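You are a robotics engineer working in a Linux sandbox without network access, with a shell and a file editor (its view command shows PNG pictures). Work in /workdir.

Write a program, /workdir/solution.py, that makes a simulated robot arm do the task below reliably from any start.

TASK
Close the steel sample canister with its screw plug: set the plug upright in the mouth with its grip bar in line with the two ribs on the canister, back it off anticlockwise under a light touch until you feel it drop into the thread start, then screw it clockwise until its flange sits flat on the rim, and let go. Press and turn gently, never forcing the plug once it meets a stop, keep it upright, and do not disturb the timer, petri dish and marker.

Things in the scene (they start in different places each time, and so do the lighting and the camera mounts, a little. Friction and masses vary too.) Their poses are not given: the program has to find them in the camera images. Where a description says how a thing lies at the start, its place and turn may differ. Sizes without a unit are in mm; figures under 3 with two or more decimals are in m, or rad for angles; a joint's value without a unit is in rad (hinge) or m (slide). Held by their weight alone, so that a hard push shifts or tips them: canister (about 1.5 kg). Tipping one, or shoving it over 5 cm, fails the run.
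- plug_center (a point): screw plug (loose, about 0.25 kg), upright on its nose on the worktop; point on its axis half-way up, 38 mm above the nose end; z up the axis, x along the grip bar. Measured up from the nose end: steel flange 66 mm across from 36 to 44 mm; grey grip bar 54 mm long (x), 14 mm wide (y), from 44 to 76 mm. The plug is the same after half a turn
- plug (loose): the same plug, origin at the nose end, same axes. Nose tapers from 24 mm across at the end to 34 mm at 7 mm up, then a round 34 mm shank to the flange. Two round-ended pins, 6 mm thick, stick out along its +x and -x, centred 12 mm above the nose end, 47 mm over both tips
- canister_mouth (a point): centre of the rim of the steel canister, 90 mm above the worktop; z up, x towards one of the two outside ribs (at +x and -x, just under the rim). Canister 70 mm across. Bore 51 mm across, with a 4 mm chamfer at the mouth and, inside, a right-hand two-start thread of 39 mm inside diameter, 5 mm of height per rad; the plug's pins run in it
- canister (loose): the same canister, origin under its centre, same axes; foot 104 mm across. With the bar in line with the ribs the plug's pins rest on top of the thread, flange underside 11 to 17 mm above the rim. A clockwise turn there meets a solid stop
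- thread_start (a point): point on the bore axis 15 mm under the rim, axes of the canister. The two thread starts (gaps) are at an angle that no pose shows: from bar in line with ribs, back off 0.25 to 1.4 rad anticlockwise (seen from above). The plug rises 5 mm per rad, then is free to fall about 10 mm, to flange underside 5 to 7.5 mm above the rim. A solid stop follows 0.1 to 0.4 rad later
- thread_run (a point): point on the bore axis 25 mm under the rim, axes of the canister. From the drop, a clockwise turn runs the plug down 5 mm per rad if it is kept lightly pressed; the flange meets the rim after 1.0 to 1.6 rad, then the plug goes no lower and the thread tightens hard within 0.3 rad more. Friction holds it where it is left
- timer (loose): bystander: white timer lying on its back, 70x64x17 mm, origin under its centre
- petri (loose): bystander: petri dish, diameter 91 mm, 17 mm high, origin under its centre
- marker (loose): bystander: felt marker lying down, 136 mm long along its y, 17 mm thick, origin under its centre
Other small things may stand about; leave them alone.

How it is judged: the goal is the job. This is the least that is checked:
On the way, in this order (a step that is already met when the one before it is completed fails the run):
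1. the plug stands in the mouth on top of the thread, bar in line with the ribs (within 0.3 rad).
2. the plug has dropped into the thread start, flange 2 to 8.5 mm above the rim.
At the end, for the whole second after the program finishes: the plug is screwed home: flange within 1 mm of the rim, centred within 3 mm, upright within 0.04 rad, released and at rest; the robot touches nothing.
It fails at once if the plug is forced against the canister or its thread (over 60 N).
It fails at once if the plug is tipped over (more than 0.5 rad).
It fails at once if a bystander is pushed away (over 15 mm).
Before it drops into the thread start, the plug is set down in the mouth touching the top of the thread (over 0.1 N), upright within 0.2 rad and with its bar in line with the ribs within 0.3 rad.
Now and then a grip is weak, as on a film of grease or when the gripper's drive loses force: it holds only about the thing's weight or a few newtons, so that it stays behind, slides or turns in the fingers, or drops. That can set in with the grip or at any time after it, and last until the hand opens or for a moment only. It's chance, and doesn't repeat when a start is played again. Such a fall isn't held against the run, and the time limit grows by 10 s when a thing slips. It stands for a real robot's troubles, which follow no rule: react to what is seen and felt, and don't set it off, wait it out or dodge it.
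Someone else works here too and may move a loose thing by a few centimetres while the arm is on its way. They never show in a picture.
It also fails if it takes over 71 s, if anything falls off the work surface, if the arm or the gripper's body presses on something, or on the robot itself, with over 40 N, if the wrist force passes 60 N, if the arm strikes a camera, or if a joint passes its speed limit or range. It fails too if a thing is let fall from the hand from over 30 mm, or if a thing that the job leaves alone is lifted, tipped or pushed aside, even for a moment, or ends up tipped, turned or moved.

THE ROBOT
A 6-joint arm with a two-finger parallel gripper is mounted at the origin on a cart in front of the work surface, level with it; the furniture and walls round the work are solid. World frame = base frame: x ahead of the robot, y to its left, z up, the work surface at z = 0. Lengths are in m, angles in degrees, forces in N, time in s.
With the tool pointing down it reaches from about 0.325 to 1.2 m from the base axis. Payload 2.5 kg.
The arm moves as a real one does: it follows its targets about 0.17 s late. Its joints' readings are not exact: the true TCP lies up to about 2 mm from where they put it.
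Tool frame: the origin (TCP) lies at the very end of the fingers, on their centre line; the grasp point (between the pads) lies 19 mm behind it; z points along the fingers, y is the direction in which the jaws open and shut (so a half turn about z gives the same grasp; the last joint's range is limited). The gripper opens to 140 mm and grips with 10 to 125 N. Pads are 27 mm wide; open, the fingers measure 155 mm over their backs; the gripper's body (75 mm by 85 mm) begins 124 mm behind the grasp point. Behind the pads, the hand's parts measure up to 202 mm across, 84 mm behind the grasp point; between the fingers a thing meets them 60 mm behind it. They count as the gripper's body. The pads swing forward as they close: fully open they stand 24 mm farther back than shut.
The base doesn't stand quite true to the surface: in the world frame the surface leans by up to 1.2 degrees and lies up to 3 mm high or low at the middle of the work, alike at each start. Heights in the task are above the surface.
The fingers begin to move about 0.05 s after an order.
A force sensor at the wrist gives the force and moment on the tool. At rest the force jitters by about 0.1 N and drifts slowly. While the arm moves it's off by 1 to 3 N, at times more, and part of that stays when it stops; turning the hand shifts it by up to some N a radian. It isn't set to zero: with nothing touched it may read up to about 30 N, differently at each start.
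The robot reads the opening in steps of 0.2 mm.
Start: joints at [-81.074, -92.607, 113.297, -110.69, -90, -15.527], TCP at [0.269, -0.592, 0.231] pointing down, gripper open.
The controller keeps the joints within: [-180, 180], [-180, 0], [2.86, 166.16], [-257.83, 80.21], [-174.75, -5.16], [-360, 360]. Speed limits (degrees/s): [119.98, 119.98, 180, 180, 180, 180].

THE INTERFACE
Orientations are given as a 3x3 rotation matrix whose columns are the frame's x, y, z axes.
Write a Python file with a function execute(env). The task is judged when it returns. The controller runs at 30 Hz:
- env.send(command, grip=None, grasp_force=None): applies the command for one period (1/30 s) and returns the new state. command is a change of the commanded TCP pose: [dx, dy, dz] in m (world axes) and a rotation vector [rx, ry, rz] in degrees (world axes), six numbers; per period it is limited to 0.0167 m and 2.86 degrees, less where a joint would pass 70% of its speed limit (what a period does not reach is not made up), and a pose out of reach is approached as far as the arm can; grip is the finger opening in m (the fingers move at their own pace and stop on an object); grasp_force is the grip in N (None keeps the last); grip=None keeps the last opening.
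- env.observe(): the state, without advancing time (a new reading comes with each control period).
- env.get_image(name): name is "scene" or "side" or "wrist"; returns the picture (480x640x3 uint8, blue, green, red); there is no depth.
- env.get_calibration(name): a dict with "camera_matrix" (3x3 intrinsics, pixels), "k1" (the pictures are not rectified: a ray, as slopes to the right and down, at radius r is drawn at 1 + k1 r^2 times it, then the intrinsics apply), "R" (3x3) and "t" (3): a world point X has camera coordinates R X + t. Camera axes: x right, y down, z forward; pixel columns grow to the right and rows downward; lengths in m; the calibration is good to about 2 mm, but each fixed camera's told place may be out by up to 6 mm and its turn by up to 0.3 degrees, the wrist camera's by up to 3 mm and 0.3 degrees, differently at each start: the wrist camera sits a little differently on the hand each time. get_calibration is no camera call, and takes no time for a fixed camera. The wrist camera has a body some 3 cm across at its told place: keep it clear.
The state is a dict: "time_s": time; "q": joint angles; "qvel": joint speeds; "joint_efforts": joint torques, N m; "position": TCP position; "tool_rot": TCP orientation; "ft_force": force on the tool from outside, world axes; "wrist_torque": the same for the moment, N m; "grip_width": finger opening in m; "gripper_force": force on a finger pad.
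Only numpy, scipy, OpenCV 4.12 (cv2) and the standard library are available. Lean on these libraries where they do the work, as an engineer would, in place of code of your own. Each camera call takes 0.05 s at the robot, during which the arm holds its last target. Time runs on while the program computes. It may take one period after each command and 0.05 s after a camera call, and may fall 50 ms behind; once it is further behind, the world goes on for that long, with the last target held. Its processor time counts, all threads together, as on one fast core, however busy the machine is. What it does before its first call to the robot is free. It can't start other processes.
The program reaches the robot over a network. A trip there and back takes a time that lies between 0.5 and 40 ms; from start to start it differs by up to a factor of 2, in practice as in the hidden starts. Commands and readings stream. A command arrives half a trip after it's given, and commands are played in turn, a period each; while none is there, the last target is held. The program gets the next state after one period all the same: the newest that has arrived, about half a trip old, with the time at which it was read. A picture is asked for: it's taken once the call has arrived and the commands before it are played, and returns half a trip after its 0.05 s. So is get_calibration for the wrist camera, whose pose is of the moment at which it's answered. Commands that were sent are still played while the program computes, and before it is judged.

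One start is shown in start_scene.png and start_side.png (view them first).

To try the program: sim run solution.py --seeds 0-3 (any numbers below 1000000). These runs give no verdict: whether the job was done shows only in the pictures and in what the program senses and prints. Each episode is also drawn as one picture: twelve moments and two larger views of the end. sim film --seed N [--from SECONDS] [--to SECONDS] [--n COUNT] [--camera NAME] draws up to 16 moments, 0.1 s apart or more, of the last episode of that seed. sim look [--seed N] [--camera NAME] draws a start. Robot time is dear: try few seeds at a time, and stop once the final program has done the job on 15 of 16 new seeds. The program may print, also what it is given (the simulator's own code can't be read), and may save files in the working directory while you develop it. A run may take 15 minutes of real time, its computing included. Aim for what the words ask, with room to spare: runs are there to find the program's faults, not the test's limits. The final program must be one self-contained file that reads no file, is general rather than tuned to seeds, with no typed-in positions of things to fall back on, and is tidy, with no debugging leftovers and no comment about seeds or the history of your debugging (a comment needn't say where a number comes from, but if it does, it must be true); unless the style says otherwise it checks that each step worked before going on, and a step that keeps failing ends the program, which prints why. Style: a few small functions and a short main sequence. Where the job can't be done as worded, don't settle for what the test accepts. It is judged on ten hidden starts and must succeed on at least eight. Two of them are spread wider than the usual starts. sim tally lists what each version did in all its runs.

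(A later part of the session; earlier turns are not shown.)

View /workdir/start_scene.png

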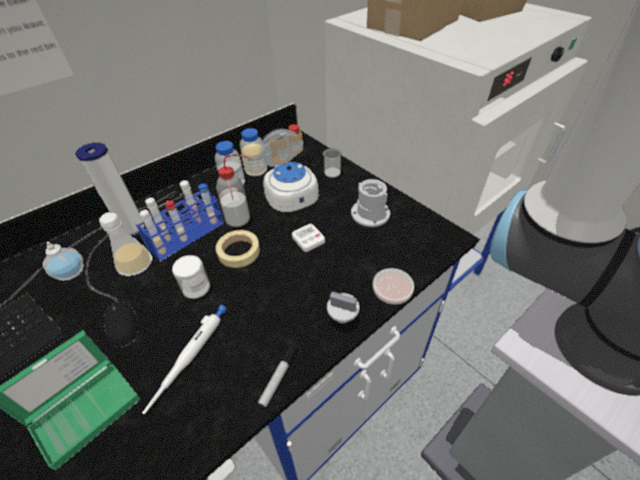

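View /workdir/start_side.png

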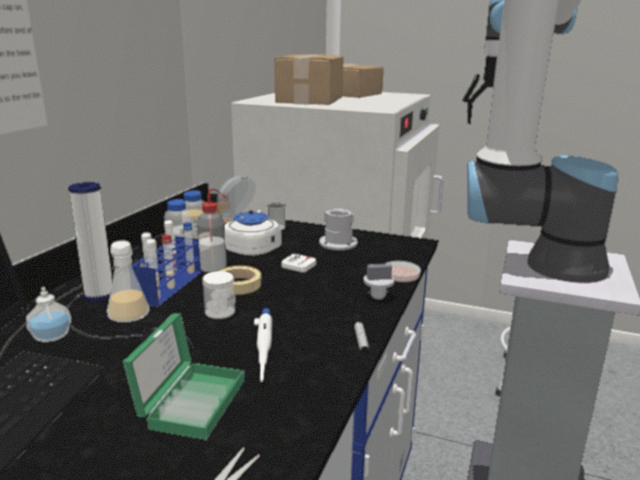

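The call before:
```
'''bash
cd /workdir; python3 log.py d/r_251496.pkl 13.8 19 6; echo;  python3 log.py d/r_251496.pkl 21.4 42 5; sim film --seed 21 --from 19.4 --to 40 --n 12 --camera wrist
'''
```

```text
13.81 cz 44.91 p 518.72 449.02 44.97 yaw -0.454 F -2.7 -8.1 -14.2 M -0.35 0.39 -0.230 w 12.6 g 39
14.01 cz 44.91 p 518.68 449.01 44.97 yaw -0.454 F -2.8 -8.2 -13.9 M -0.32 0.38 -0.230 w 12.6 g 40
14.21 cz 46.68 p 518.62 448.99 45.02 yaw -0.454 F -3.1 -8.3 -15.6 M -0.37 0.47 -0.235 w 12.6 g 39
14.41 cz 51.78 p 518.40 448.81 47.19 yaw -0.454 F -3.2 -8.6 -16.6 M -0.39 0.52 -0.245 w 12.6 g 39
14.61 cz 52.91 p 518.58 448.84 51.42 yaw -0.454 F -2.7 -8.5 -16.4 M -0.39 0.53 -0.236 w 12.6 g 39
14.81 cz 52.91 p 518.57 448.81 52.60 yaw -0.454 F -3.3 -8.5 -16.5 M -0.39 0.53 -0.249 w 12.6 g 39
15.01 cz 65.89 p 518.45 448.73 53.81 yaw -0.454 F -3.2 -7.9 -17.5 M -0.38 0.52 -0.239 w 12.6 g 39
15.21 cz 101.58 p 518.55 448.47 69.65 yaw -0.454 F -2.5 -8.5 -17.9 M -0.39 0.53 -0.234 w 12.6 g 39
15.41 cz 137.28 p 519.46 448.37 104.04 yaw -0.454 F -3.4 -9.3 -15.3 M -0.39 0.53 -0.245 w 12.6 g 39
15.61 cz 150.26 p 520.17 448.23 136.44 yaw -0.454 F -3.1 -8.7 -14.6 M -0.38 0.54 -0.241 w 12.6 g 39
15.81 cz 149.95 p 520.19 446.46 148.56 yaw -0.450 F -2.8 -7.4 -16.5 M -0.21 0.53 -0.237 w 12.6 g 39
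16.01 cz 149.11 p 520.20 425.79 149.53 yaw -0.405 F -3.2 -6.5 -16.6 M -0.18 0.50 -0.230 w 12.6 g 39
16.21 cz 148.19 p 520.60 382.02 148.95 yaw -0.311 F -3.0 -9.8 -17.2 M -0.42 0.48 -0.214 w 12.1 g 46
16.41 cz 147.27 p 520.87 332.95 148.08 yaw -0.205 F -3.2 -8.1 -16.6 M -0.48 0.45 -0.177 w 12.1 g 46
16.61 cz 146.35 p 521.00 283.42 147.13 yaw -0.097 F -3.3 -7.1 -16.0 M -0.54 0.42 -0.150 w 12.1 g 46
16.81 cz 145.44 p 521.20 233.86 146.20 yaw 0.011 F -2.2 -7.5 -15.8 M -0.58 0.38 -0.130 w 12.1 g 46
17.01 cz 144.93 p 521.32 187.34 145.38 yaw 0.111 F -3.4 -10.7 -16.1 M -0.80 0.34 -0.098 w 12.1 g 46
17.21 cz 144.90 p 521.06 163.07 144.80 yaw 0.164 F -2.5 -10.0 -15.9 M -0.80 0.32 -0.069 w 12.1 g 46
17.41 cz 144.90 p 520.96 158.91 144.69 yaw 0.173 F -2.9 -8.4 -16.8 M -0.65 0.30 -0.080 w 12.1 g 46
17.77 cz 144.90 p 520.92 158.52 144.70 yaw 0.175 F -2.7 -8.4 -16.4 M -0.63 0.31 -0.081 w 12.1 g 46
17.97 cz 144.90 p 523.43 154.20 144.69 yaw 0.175 F -4.1 -7.3 -16.5 M -0.46 0.41 -0.074 w 12.1 g 46
18.17 cz 144.89 p 538.04 129.77 144.71 yaw 0.175 F -5.0 -7.5 -16.6 M -0.51 0.37 -0.077 w 12.1 g 46
18.37 cz 144.88 p 560.56 91.80 144.75 yaw 0.175 F -1.7 -8.5 -17.8 M -0.71 0.25 -0.069 w 12.1 g 46
18.57 cz 144.88 p 576.60 64.00 144.76 yaw 0.174 F -1.7 -9.7 -15.6 M -0.84 0.19 -0.068 w 12.1 g 46
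18.77 cz 144.88 p 580.54 56.88 144.67 yaw 0.174 F -2.6 -8.6 -16.3 M -0.66 0.29 -0.072 w 12.1 g 46

21.41 cz 113.06 p 580.52 56.45 113.80 yaw 0.175 F -2.8 -8.3 -16.4 M -0.62 0.31 -0.071 w 12.1 g 46
21.57 cz 112.22 p 580.54 56.43 113.00 yaw 0.175 F -2.9 -8.7 -15.0 M -0.71 0.32 -0.076 w 12.1 g 47
21.74 cz 113.06 p 580.77 56.34 112.66 yaw 0.175 F -2.8 -9.1 -12.7 M -0.90 0.29 -0.086 w 12.1 g 47
21.91 cz 113.15 p 580.75 56.33 113.01 yaw 0.205 F -2.5 -9.4 -14.4 M -0.92 0.19 -0.077 w 12.1 g 47
22.07 cz 113.08 p 580.71 56.34 113.11 yaw 0.239 F -2.9 -9.1 -14.1 M -0.99 0.16 -0.065 w 12.1 g 47
22.24 cz 113.17 p 580.78 56.29 113.19 yaw 0.265 F -2.6 -9.5 -13.7 M -1.16 0.10 -0.072 w 12.1 g 47
22.41 cz 113.35 p 580.82 56.31 113.27 yaw 0.301 F -2.3 -8.8 -14.4 M -0.90 0.19 -0.043 w 14.0 g 1
22.57 cz 113.30 p 580.78 56.28 113.28 yaw 0.318 F -2.8 -8.4 -14.0 M -0.70 0.22 -0.035 w 14.4 g 0
22.74 cz 113.30 p 580.81 56.29 113.30 yaw 0.281 F -2.6 -8.6 -14.0 M -0.66 0.28 -0.045 w 14.4 g 0
22.91 cz 113.43 p 580.84 56.30 113.30 yaw 0.237 F -3.1 -8.7 -14.0 M -0.65 0.27 -0.069 w 18.5 g 0
23.07 cz 114.78 p 580.79 56.32 113.50 yaw 0.224 F -2.6 -8.4 -14.4 M -0.63 0.28 -0.061 w 21.1 g 0
23.24 cz 115.31 p 580.74 56.37 114.55 yaw 0.222 F -2.8 -8.5 -14.0 M -0.66 0.27 -0.057 w 21.1 g 0
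23.41 cz 115.31 p 580.75 56.37 115.20 yaw 0.221 F -2.8 -8.4 -14.4 M -0.65 0.28 -0.058 w 21.1 g 0
23.57 cz 115.31 p 580.72 56.36 115.28 yaw 0.221 F -2.9 -8.4 -14.2 M -0.64 0.28 -0.059 w 21.1 g 0
23.74 cz 114.37 p 580.74 56.38 115.25 yaw 0.221 F -3.1 -8.4 -13.8 M -0.62 0.34 -0.067 w 21.1 g 0
23.91 cz 113.21 p 580.77 56.39 114.49 yaw 0.221 F -2.9 -8.5 -13.6 M -0.62 0.30 -0.063 w 21.1 g 0
24.07 cz 112.04 p 580.75 56.40 113.40 yaw 0.221 F -3.1 -8.4 -13.5 M -0.62 0.29 -0.067 w 21.1 g 0
24.24 cz 110.87 p 580.71 56.37 112.21 yaw 0.221 F -3.0 -8.6 -13.6 M -0.61 0.28 -0.073 w 21.1 g 0
24.41 cz 109.71 p 580.71 56.43 111.08 yaw 0.221 F -2.9 -8.5 -13.6 M -0.62 0.28 -0.073 w 21.1 g 0
24.57 cz 108.54 p 580.70 56.43 109.90 yaw 0.221 F -2.9 -8.2 -13.5 M -0.61 0.28 -0.070 w 21.1 g 0
24.74 cz 107.37 p 580.70 56.44 108.75 yaw 0.221 F -2.9 -8.0 -13.4 M -0.61 0.28 -0.073 w 21.1 g 0
24.91 cz 106.21 p 580.67 56.46 107.57 yaw 0.221 F -2.6 -8.2 -13.5 M -0.61 0.28 -0.083 w 21.1 g 0
25.07 cz 105.04 p 580.64 56.47 106.39 yaw 0.221 F -3.0 -8.2 -13.4 M -0.61 0.28 -0.069 w 21.1 g 0
25.24 cz 105.54 p 580.75 56.40 105.35 yaw 0.221 F -3.7 -9.1 -9.6 M -0.83 0.50 -0.075 w 21.1 g 2
25.41 cz 107.04 p 580.64 56.45 105.89 yaw 0.221 F -2.8 -8.1 -14.5 M -0.62 0.27 -0.069 w 21.1 g 0
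25.57 cz 107.04 p 580.63 56.42 106.82 yaw 0.221 F -1.8 -9.8 -11.5 M -1.18 -0.15 -0.168 w 17.2 g 6
25.74 cz 107.04 p 580.98 56.32 107.39 yaw 0.221 F -2.4 -9.2 -10.4 M -0.91 0.22 -0.103 w 12.6 g 42
25.91 cz 107.04 p 580.99 56.33 107.41 yaw 0.221 F -2.4 -9.1 -10.4 M -0.91 0.18 -0.111 w 12.6 g 42
26.07 cz 107.38 p 580.94 56.34 107.42 yaw 0.230 F -2.9 -8.6 -10.8 M -0.67 0.25 -0.124 w 12.6 g 42
26.24 cz 107.72 p 580.94 56.38 107.66 yaw 0.275 F -2.3 -8.5 -10.6 M -0.58 0.10 -0.119 w 12.6 g 42
26.41 cz 108.03 p 580.95 56.39 107.97 yaw 0.331 F -1.7 -8.5 -11.2 M -0.57 -0.05 -0.104 w 12.6 g 42
26.57 cz 108.32 p 580.97 56.43 108.31 yaw 0.389 F -2.0 -8.4 -11.7 M -0.53 -0.13 -0.069 w 12.6 g 42
26.74 cz 108.60 p 580.90 56.38 108.53 yaw 0.447 F -0.8 -9.1 -12.4 M -0.94 -0.30 -0.017 w 12.6 g 41
26.91 cz 108.87 p 580.93 56.40 108.82 yaw 0.505 F -2.2 -8.0 -11.3 M -0.62 -0.16 -0.022 w 12.6 g 41
27.07 cz 109.18 p 580.95 56.40 109.12 yaw 0.564 F -2.2 -8.2 -11.6 M -0.53 -0.09 -0.032 w 12.6 g 42
27.24 cz 109.49 p 580.95 56.46 109.44 yaw 0.622 F -1.5 -7.7 -11.7 M -0.33 -0.23 0.002 w 12.6 g 42
27.41 cz 109.78 p 580.95 56.47 109.72 yaw 0.680 F -1.4 -8.1 -12.8 M -0.68 -0.40 0.063 w 12.6 g 41
27.57 cz 110.02 p 580.98 56.34 109.99 yaw 0.739 F -1.3 -9.0 -13.0 M -0.87 -0.59 0.072 w 12.6 g 41
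27.74 cz 110.25 p 580.91 56.34 110.19 yaw 0.797 F -1.2 -9.1 -13.8 M -0.87 -0.43 0.110 w 12.6 g 41
27.91 cz 110.34 p 580.73 56.41 110.25 yaw 0.853 F -1.7 -8.2 -15.0 M -0.61 -0.25 0.126 w 12.6 g 41
28.07 cz 109.81 p 580.58 56.46 110.17 yaw 0.890 F -2.2 -7.8 -15.7 M -0.67 -0.22 0.141 w 12.6 g 41
28.24 cz 109.35 p 580.58 56.47 109.78 yaw 0.901 F -2.1 -8.1 -15.4 M -0.70 -0.27 0.158 w 12.6 g 41
28.41 cz 109.05 p 580.60 56.47 109.37 yaw 0.905 F -2.4 -8.2 -15.1 M -0.58 -0.19 0.159 w 12.6 g 41
28.57 cz 108.97 p 580.59 56.50 109.06 yaw 0.914 F -2.3 -7.7 -15.1 M -0.47 -0.11 0.168 w 12.6 g 41
28.74 cz 108.64 p 580.52 56.52 108.85 yaw 0.931 F -2.5 -8.1 -15.8 M -0.56 -0.12 0.160 w 12.6 g 41
28.91 cz 108.10 p 580.49 56.50 108.50 yaw 0.940 F -2.3 -7.9 -15.7 M -0.57 -0.08 0.183 w 12.6 g 41
29.07 cz 107.70 p 580.43 56.53 108.00 yaw 0.942 F -2.8 -7.7 -15.5 M -0.44 0.01 0.184 w 12.6 g 41
29.24 cz 107.34 p 580.43 56.57 107.57 yaw 0.947 F -2.8 -7.6 -15.5 M -0.39 0.04 0.189 w 12.6 g 41
29.41 cz 106.90 p 580.43 56.56 107.23 yaw 0.953 F -2.8 -7.8 -15.4 M -0.42 0.04 0.184 w 12.6 g 41
29.57 cz 106.43 p 580.41 56.56 106.79 yaw 0.955 F -2.9 -7.5 -15.7 M -0.39 0.07 0.198 w 12.6 g 41
29.74 cz 105.95 p 580.37 56.59 106.30 yaw 0.956 F -3.0 -7.1 -15.5 M -0.29 0.12 0.204 w 12.6 g 41
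29.91 cz 105.54 p 580.33 56.60 105.79 yaw 0.956 F -3.2 -7.0 -15.5 M -0.19 0.16 0.197 w 12.6 g 41
30.07 cz 105.15 p 580.36 56.63 105.39 yaw 0.956 F -3.3 -6.9 -15.3 M -0.10 0.23 0.213 w 12.6 g 41
30.24 cz 104.76 p 580.33 56.67 104.98 yaw 0.956 F -3.6 -6.7 -15.7 M -0.05 0.27 0.206 w 12.6 g 41
30.41 cz 104.24 p 580.22 56.67 104.48 yaw 0.956 F -3.7 -6.6 -15.8 M -0.06 0.36 0.202 w 12.6 g 41
30.57 cz 103.63 p 580.19 56.70 103.99 yaw 0.956 F -3.8 -6.9 -16.2 M -0.16 0.44 0.191 w 12.6 g 41
30.74 cz 102.90 p 580.15 56.62 103.36 yaw 0.956 F -3.7 -7.3 -16.4 M -0.32 0.36 0.174 w 12.6 g 41
30.91 cz 102.11 p 580.19 56.64 102.68 yaw 0.956 F -3.3 -7.7 -16.6 M -0.50 0.17 0.170 w 12.6 g 41
31.07 cz 101.30 p 580.28 56.58 101.99 yaw 0.956 F -2.6 -8.0 -16.4 M -0.62 -0.00 0.154 w 12.6 g 41
31.24 cz 100.56 p 580.31 56.56 101.20 yaw 0.956 F -2.6 -8.3 -16.3 M -0.69 -0.09 0.148 w 12.6 g 41
31.41 cz 99.86 p 580.30 56.57 100.47 yaw 0.956 F -2.4 -8.0 -15.8 M -0.62 -0.08 0.148 w 12.6 g 41
31.57 cz 99.58 p 580.42 56.63 99.89 yaw 0.956 F -2.1 -7.2 -14.3 M -0.33 -0.10 0.137 w 12.6 g 41
31.74 cz 99.48 p 580.50 56.65 99.63 yaw 0.956 F -2.1 -6.8 -14.3 M -0.14 -0.21 0.138 w 12.6 g 41
31.91 cz 99.38 p 580.52 56.66 99.50 yaw 0.956 F -2.0 -6.6 -14.2 M -0.06 -0.28 0.139 w 12.6 g 41
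32.08 cz 99.28 p 580.54 56.66 99.40 yaw 0.956 F -2.0 -6.5 -13.9 M -0.00 -0.30 0.134 w 12.6 g 41
32.24 cz 99.19 p 580.57 56.67 99.34 yaw 0.956 F -2.0 -6.5 -13.6 M 0.02 -0.28 0.127 w 12.6 g 41
32.41 cz 99.12 p 580.60 56.67 99.29 yaw 0.956 F -2.0 -6.4 -13.2 M 0.05 -0.26 0.125 w 12.6 g 41
32.58 cz 99.06 p 580.59 56.68 99.21 yaw 0.956 F -2.1 -6.3 -12.7 M 0.08 -0.23 0.128 w 12.6 g 41
32.74 cz 99.03 p 580.63 56.67 99.20 yaw 0.956 F -2.2 -6.2 -12.5 M 0.10 -0.24 0.132 w 12.6 g 41
32.91 cz 98.66 p 580.66 56.67 99.13 yaw 0.946 F -1.5 -6.5 -13.2 M 0.05 -0.37 0.149 w 12.6 g 41
33.08 cz 98.28 p 580.66 56.64 98.82 yaw 0.895 F -1.2 -7.2 -12.6 M -0.12 -0.32 0.135 w 12.6 g 41
33.24 cz 97.91 p 580.67 56.61 98.50 yaw 0.831 F -2.3 -6.6 -12.6 M -0.18 -0.17 0.109 w 12.6 g 41
33.41 cz 97.56 p 580.69 56.60 98.16 yaw 0.765 F -1.5 -7.0 -12.4 M -0.21 -0.21 0.091 w 12.6 g 41
33.58 cz 97.19 p 580.75 56.59 97.81 yaw 0.698 F -1.0 -6.9 -13.0 M -0.21 -0.38 0.072 w 12.6 g 41
33.74 cz 96.85 p 580.70 56.62 97.44 yaw 0.631 F -2.1 -6.8 -11.6 M -0.16 -0.13 0.051 w 12.6 g 41
33.91 cz 96.54 p 580.68 56.61 97.12 yaw 0.565 F -2.5 -7.3 -10.9 M -0.25 0.13 0.046 w 12.6 g 41
34.08 cz 96.24 p 580.70 56.57 96.80 yaw 0.498 F -1.8 -7.3 -11.4 M -0.43 0.05 0.014 w 12.6 g 41
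34.24 cz 95.89 p 580.68 56.55 96.48 yaw 0.431 F -1.8 -7.7 -12.4 M -0.43 -0.10 0.004 w 12.6 g 41
34.41 cz 95.52 p 580.70 56.58 96.16 yaw 0.365 F -2.2 -7.7 -12.6 M -0.29 -0.02 -0.027 w 12.6 g 41
34.58 cz 95.18 p 580.70 56.61 95.81 yaw 0.298 F -1.8 -6.9 -11.1 M -0.33 0.06 -0.034 w 12.6 g 41
34.74 cz 94.91 p 580.85 56.49 95.62 yaw 0.231 F -2.6 -9.2 -8.7 M -0.77 0.44 -0.020 w 12.6 g 42
34.91 cz 94.85 p 580.94 56.41 95.49 yaw 0.166 F -3.4 -9.5 -6.1 M -0.99 0.85 -0.012 w 12.6 g 42
35.08 cz 94.88 p 580.96 56.37 95.44 yaw 0.116 F -3.5 -10.0 -6.0 M -1.03 0.96 -0.032 w 12.6 g 42
35.24 cz 94.91 p 580.96 56.34 95.44 yaw 0.073 F -3.3 -10.1 -6.1 M -1.05 0.96 -0.044 w 12.6 g 42
35.41 cz 95.50 p 580.94 56.38 95.46 yaw 0.032 F -3.5 -9.6 -6.8 M -0.97 0.99 -0.064 w 12.6 g 42
35.58 cz 95.50 p 581.00 56.37 95.57 yaw 0.043 F -4.2 -7.4 -9.9 M -0.33 1.10 -0.157 w 12.6 g 42
35.74 cz 95.50 p 581.03 56.35 95.59 yaw 0.073 F -3.9 -8.0 -10.5 M -0.45 1.10 -0.145 w 12.6 g 41
35.91 cz 96.03 p 581.00 56.36 95.52 yaw 0.093 F -2.8 -8.7 -14.4 M -0.60 0.34 -0.096 w 21.1 g 0
36.08 cz 97.38 p 580.82 56.41 96.07 yaw 0.098 F -2.8 -8.6 -14.2 M -0.61 0.34 -0.098 w 21.1 g 0
36.24 cz 97.51 p 580.62 56.50 97.13 yaw 0.098 F -2.7 -8.6 -14.3 M -0.61 0.34 -0.094 w 21.1 g 0
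36.41 cz 97.51 p 580.49 56.54 97.45 yaw 0.098 F -2.9 -8.5 -14.3 M -0.62 0.33 -0.101 w 21.1 g 0
36.58 cz 97.28 p 580.47 56.53 97.49 yaw 0.098 F -2.8 -8.6 -14.3 M -0.62 0.33 -0.098 w 21.1 g 0
36.74 cz 96.11 p 580.44 56.58 97.19 yaw 0.098 F -2.7 -8.5 -14.2 M -0.62 0.34 -0.083 w 21.1 g 0
36.91 cz 94.95 p 580.45 56.56 96.24 yaw 0.098 F -2.7 -8.5 -14.2 M -0.61 0.33 -0.102 w 21.1 g 0
37.08 cz 93.78 p 580.40 56.57 95.06 yaw 0.098 F -2.8 -8.3 -13.8 M -0.61 0.32 -0.097 w 21.1 g 0
37.24 cz 92.61 p 580.40 56.59 93.93 yaw 0.098 F -3.0 -8.4 -14.1 M -0.59 0.32 -0.098 w 21.1 g 0
37.41 cz 94.99 p 580.73 56.50 93.17 yaw 0.098 F -4.4 -8.7 -7.3 M -0.68 0.84 -0.110 w 21.1 g 4
37.58 cz 94.99 p 580.45 56.55 94.42 yaw 0.098 F -2.9 -8.5 -14.1 M -0.61 0.34 -0.100 w 21.1 g 0
37.74 cz 94.99 p 580.70 56.42 95.15 yaw 0.098 F -2.9 -9.5 -12.0 M -1.01 0.28 -0.127 w 12.6 g 42
37.91 cz 94.99 p 580.60 56.49 95.14 yaw 0.098 F -3.2 -9.2 -12.2 M -0.92 0.45 -0.132 w 12.6 g 42
38.08 cz 95.02 p 580.51 56.47 95.08 yaw 0.098 F -3.1 -9.4 -13.1 M -0.99 0.38 -0.136 w 13.3 g 17
38.24 cz 96.17 p 580.41 56.56 95.08 yaw 0.098 F -2.9 -8.5 -14.1 M -0.61 0.33 -0.091 w 21.1 g 0
38.41 cz 96.98 p 580.39 56.57 96.02 yaw 0.098 F -3.0 -8.5 -14.0 M -0.60 0.33 -0.103 w 21.1 g 0
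38.58 cz 96.98 p 580.43 56.55 96.77 yaw 0.098 F -2.9 -8.6 -14.1 M -0.61 0.34 -0.095 w 21.1 g 0
38.74 cz 96.98 p 580.45 56.56 96.96 yaw 0.098 F -2.9 -8.6 -14.2 M -0.61 0.33 -0.104 w 21.1 g 0
38.91 cz 96.29 p 580.43 56.56 96.94 yaw 0.098 F -2.8 -8.6 -14.2 M -0.61 0.34 -0.093 w 21.1 g 0
39.08 cz 95.12 p 580.41 56.57 96.31 yaw 0.098 F -2.8 -8.5 -14.3 M -0.61 0.33 -0.097 w 21.1 g 0
39.24 cz 93.95 p 580.41 56.57 95.24 yaw 0.098 F -2.7 -8.6 -14.1 M -0.61 0.34 -0.100 w 21.1 g 0
39.41 cz 92.79 p 580.38 56.58 94.08 yaw 0.098 F -2.8 -8.5 -14.3 M -0.62 0.32 -0.110 w 21.1 g 0
39.58 cz 94.99 p 580.66 56.52 93.19 yaw 0.098 F -4.4 -8.8 -6.7 M -0.67 0.82 -0.116 w 21.1 g 4
39.74 cz 94.99 p 580.42 56.57 94.14 yaw 0.098 F -2.8 -8.1 -14.1 M -0.61 0.33 -0.088 w 21.1 g 0
39.91 cz 94.99 p 580.65 56.48 95.02 yaw 0.098 F -2.5 -9.6 -10.8 M -1.05 0.20 -0.132 w 12.6 g 41
40.08 cz 94.99 p 580.66 56.44 95.18 yaw 0.098 F -2.2 -9.7 -12.3 M -1.04 0.06 -0.114 w 12.6 g 41
40.24 cz 94.94 p 580.68 56.44 95.21 yaw 0.098 F -2.2 -9.7 -12.4 M -1.04 0.05 -0.123 w 12.6 g 41
40.41 cz 94.71 p 580.69 56.50 95.14 yaw 0.087 F -2.5 -9.1 -11.5 M -0.71 0.23 -0.108 w 12.6 g 41
40.58 cz 94.51 p 580.72 56.50 95.01 yaw 0.052 F -2.2 -9.0 -11.0 M -0.71 0.25 -0.100 w 12.6 g 42
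40.74 cz 94.35 p 580.78 56.47 94.89 yaw 0.012 F -2.7 -9.2 -9.3 M -0.79 0.49 -0.103 w 12.6 g 42
40.91 cz 94.26 p 580.82 56.45 94.78 yaw -0.030 F -3.1 -9.3 -8.1 M -0.78 0.77 -0.093 w 12.6 g 42
41.08 cz 94.22 p 580.82 56.43 94.73 yaw -0.071 F -3.6 -9.6 -7.4 M -0.76 0.98 -0.098 w 12.6 g 42
41.24 cz 94.21 p 580.85 56.42 94.70 yaw -0.113 F -3.8 -9.5 -6.1 M -0.73 1.09 -0.111 w 12.6 g 42
41.41 cz 94.23 p 580.87 56.40 94.71 yaw -0.155 F -4.0 -9.2 -6.6 M -0.69 1.13 -0.122 w 12.6 g 42
41.58 cz 94.77 p 580.87 56.42 94.73 yaw -0.193 F -4.0 -9.2 -7.4 M -0.64 1.14 -0.143 w 12.6 g 42
41.74 cz 94.77 p 580.93 56.46 94.84 yaw -0.177 F -3.7 -8.2 -11.3 M -0.23 0.92 -0.210 w 12.6 g 41
41.91 cz 94.77 p 580.89 56.45 94.81 yaw -0.172 F -3.4 -8.7 -14.5 M -0.52 0.50 -0.177 w 16.5 g 0
picture: /workdir/pics/part_1_21.png
```

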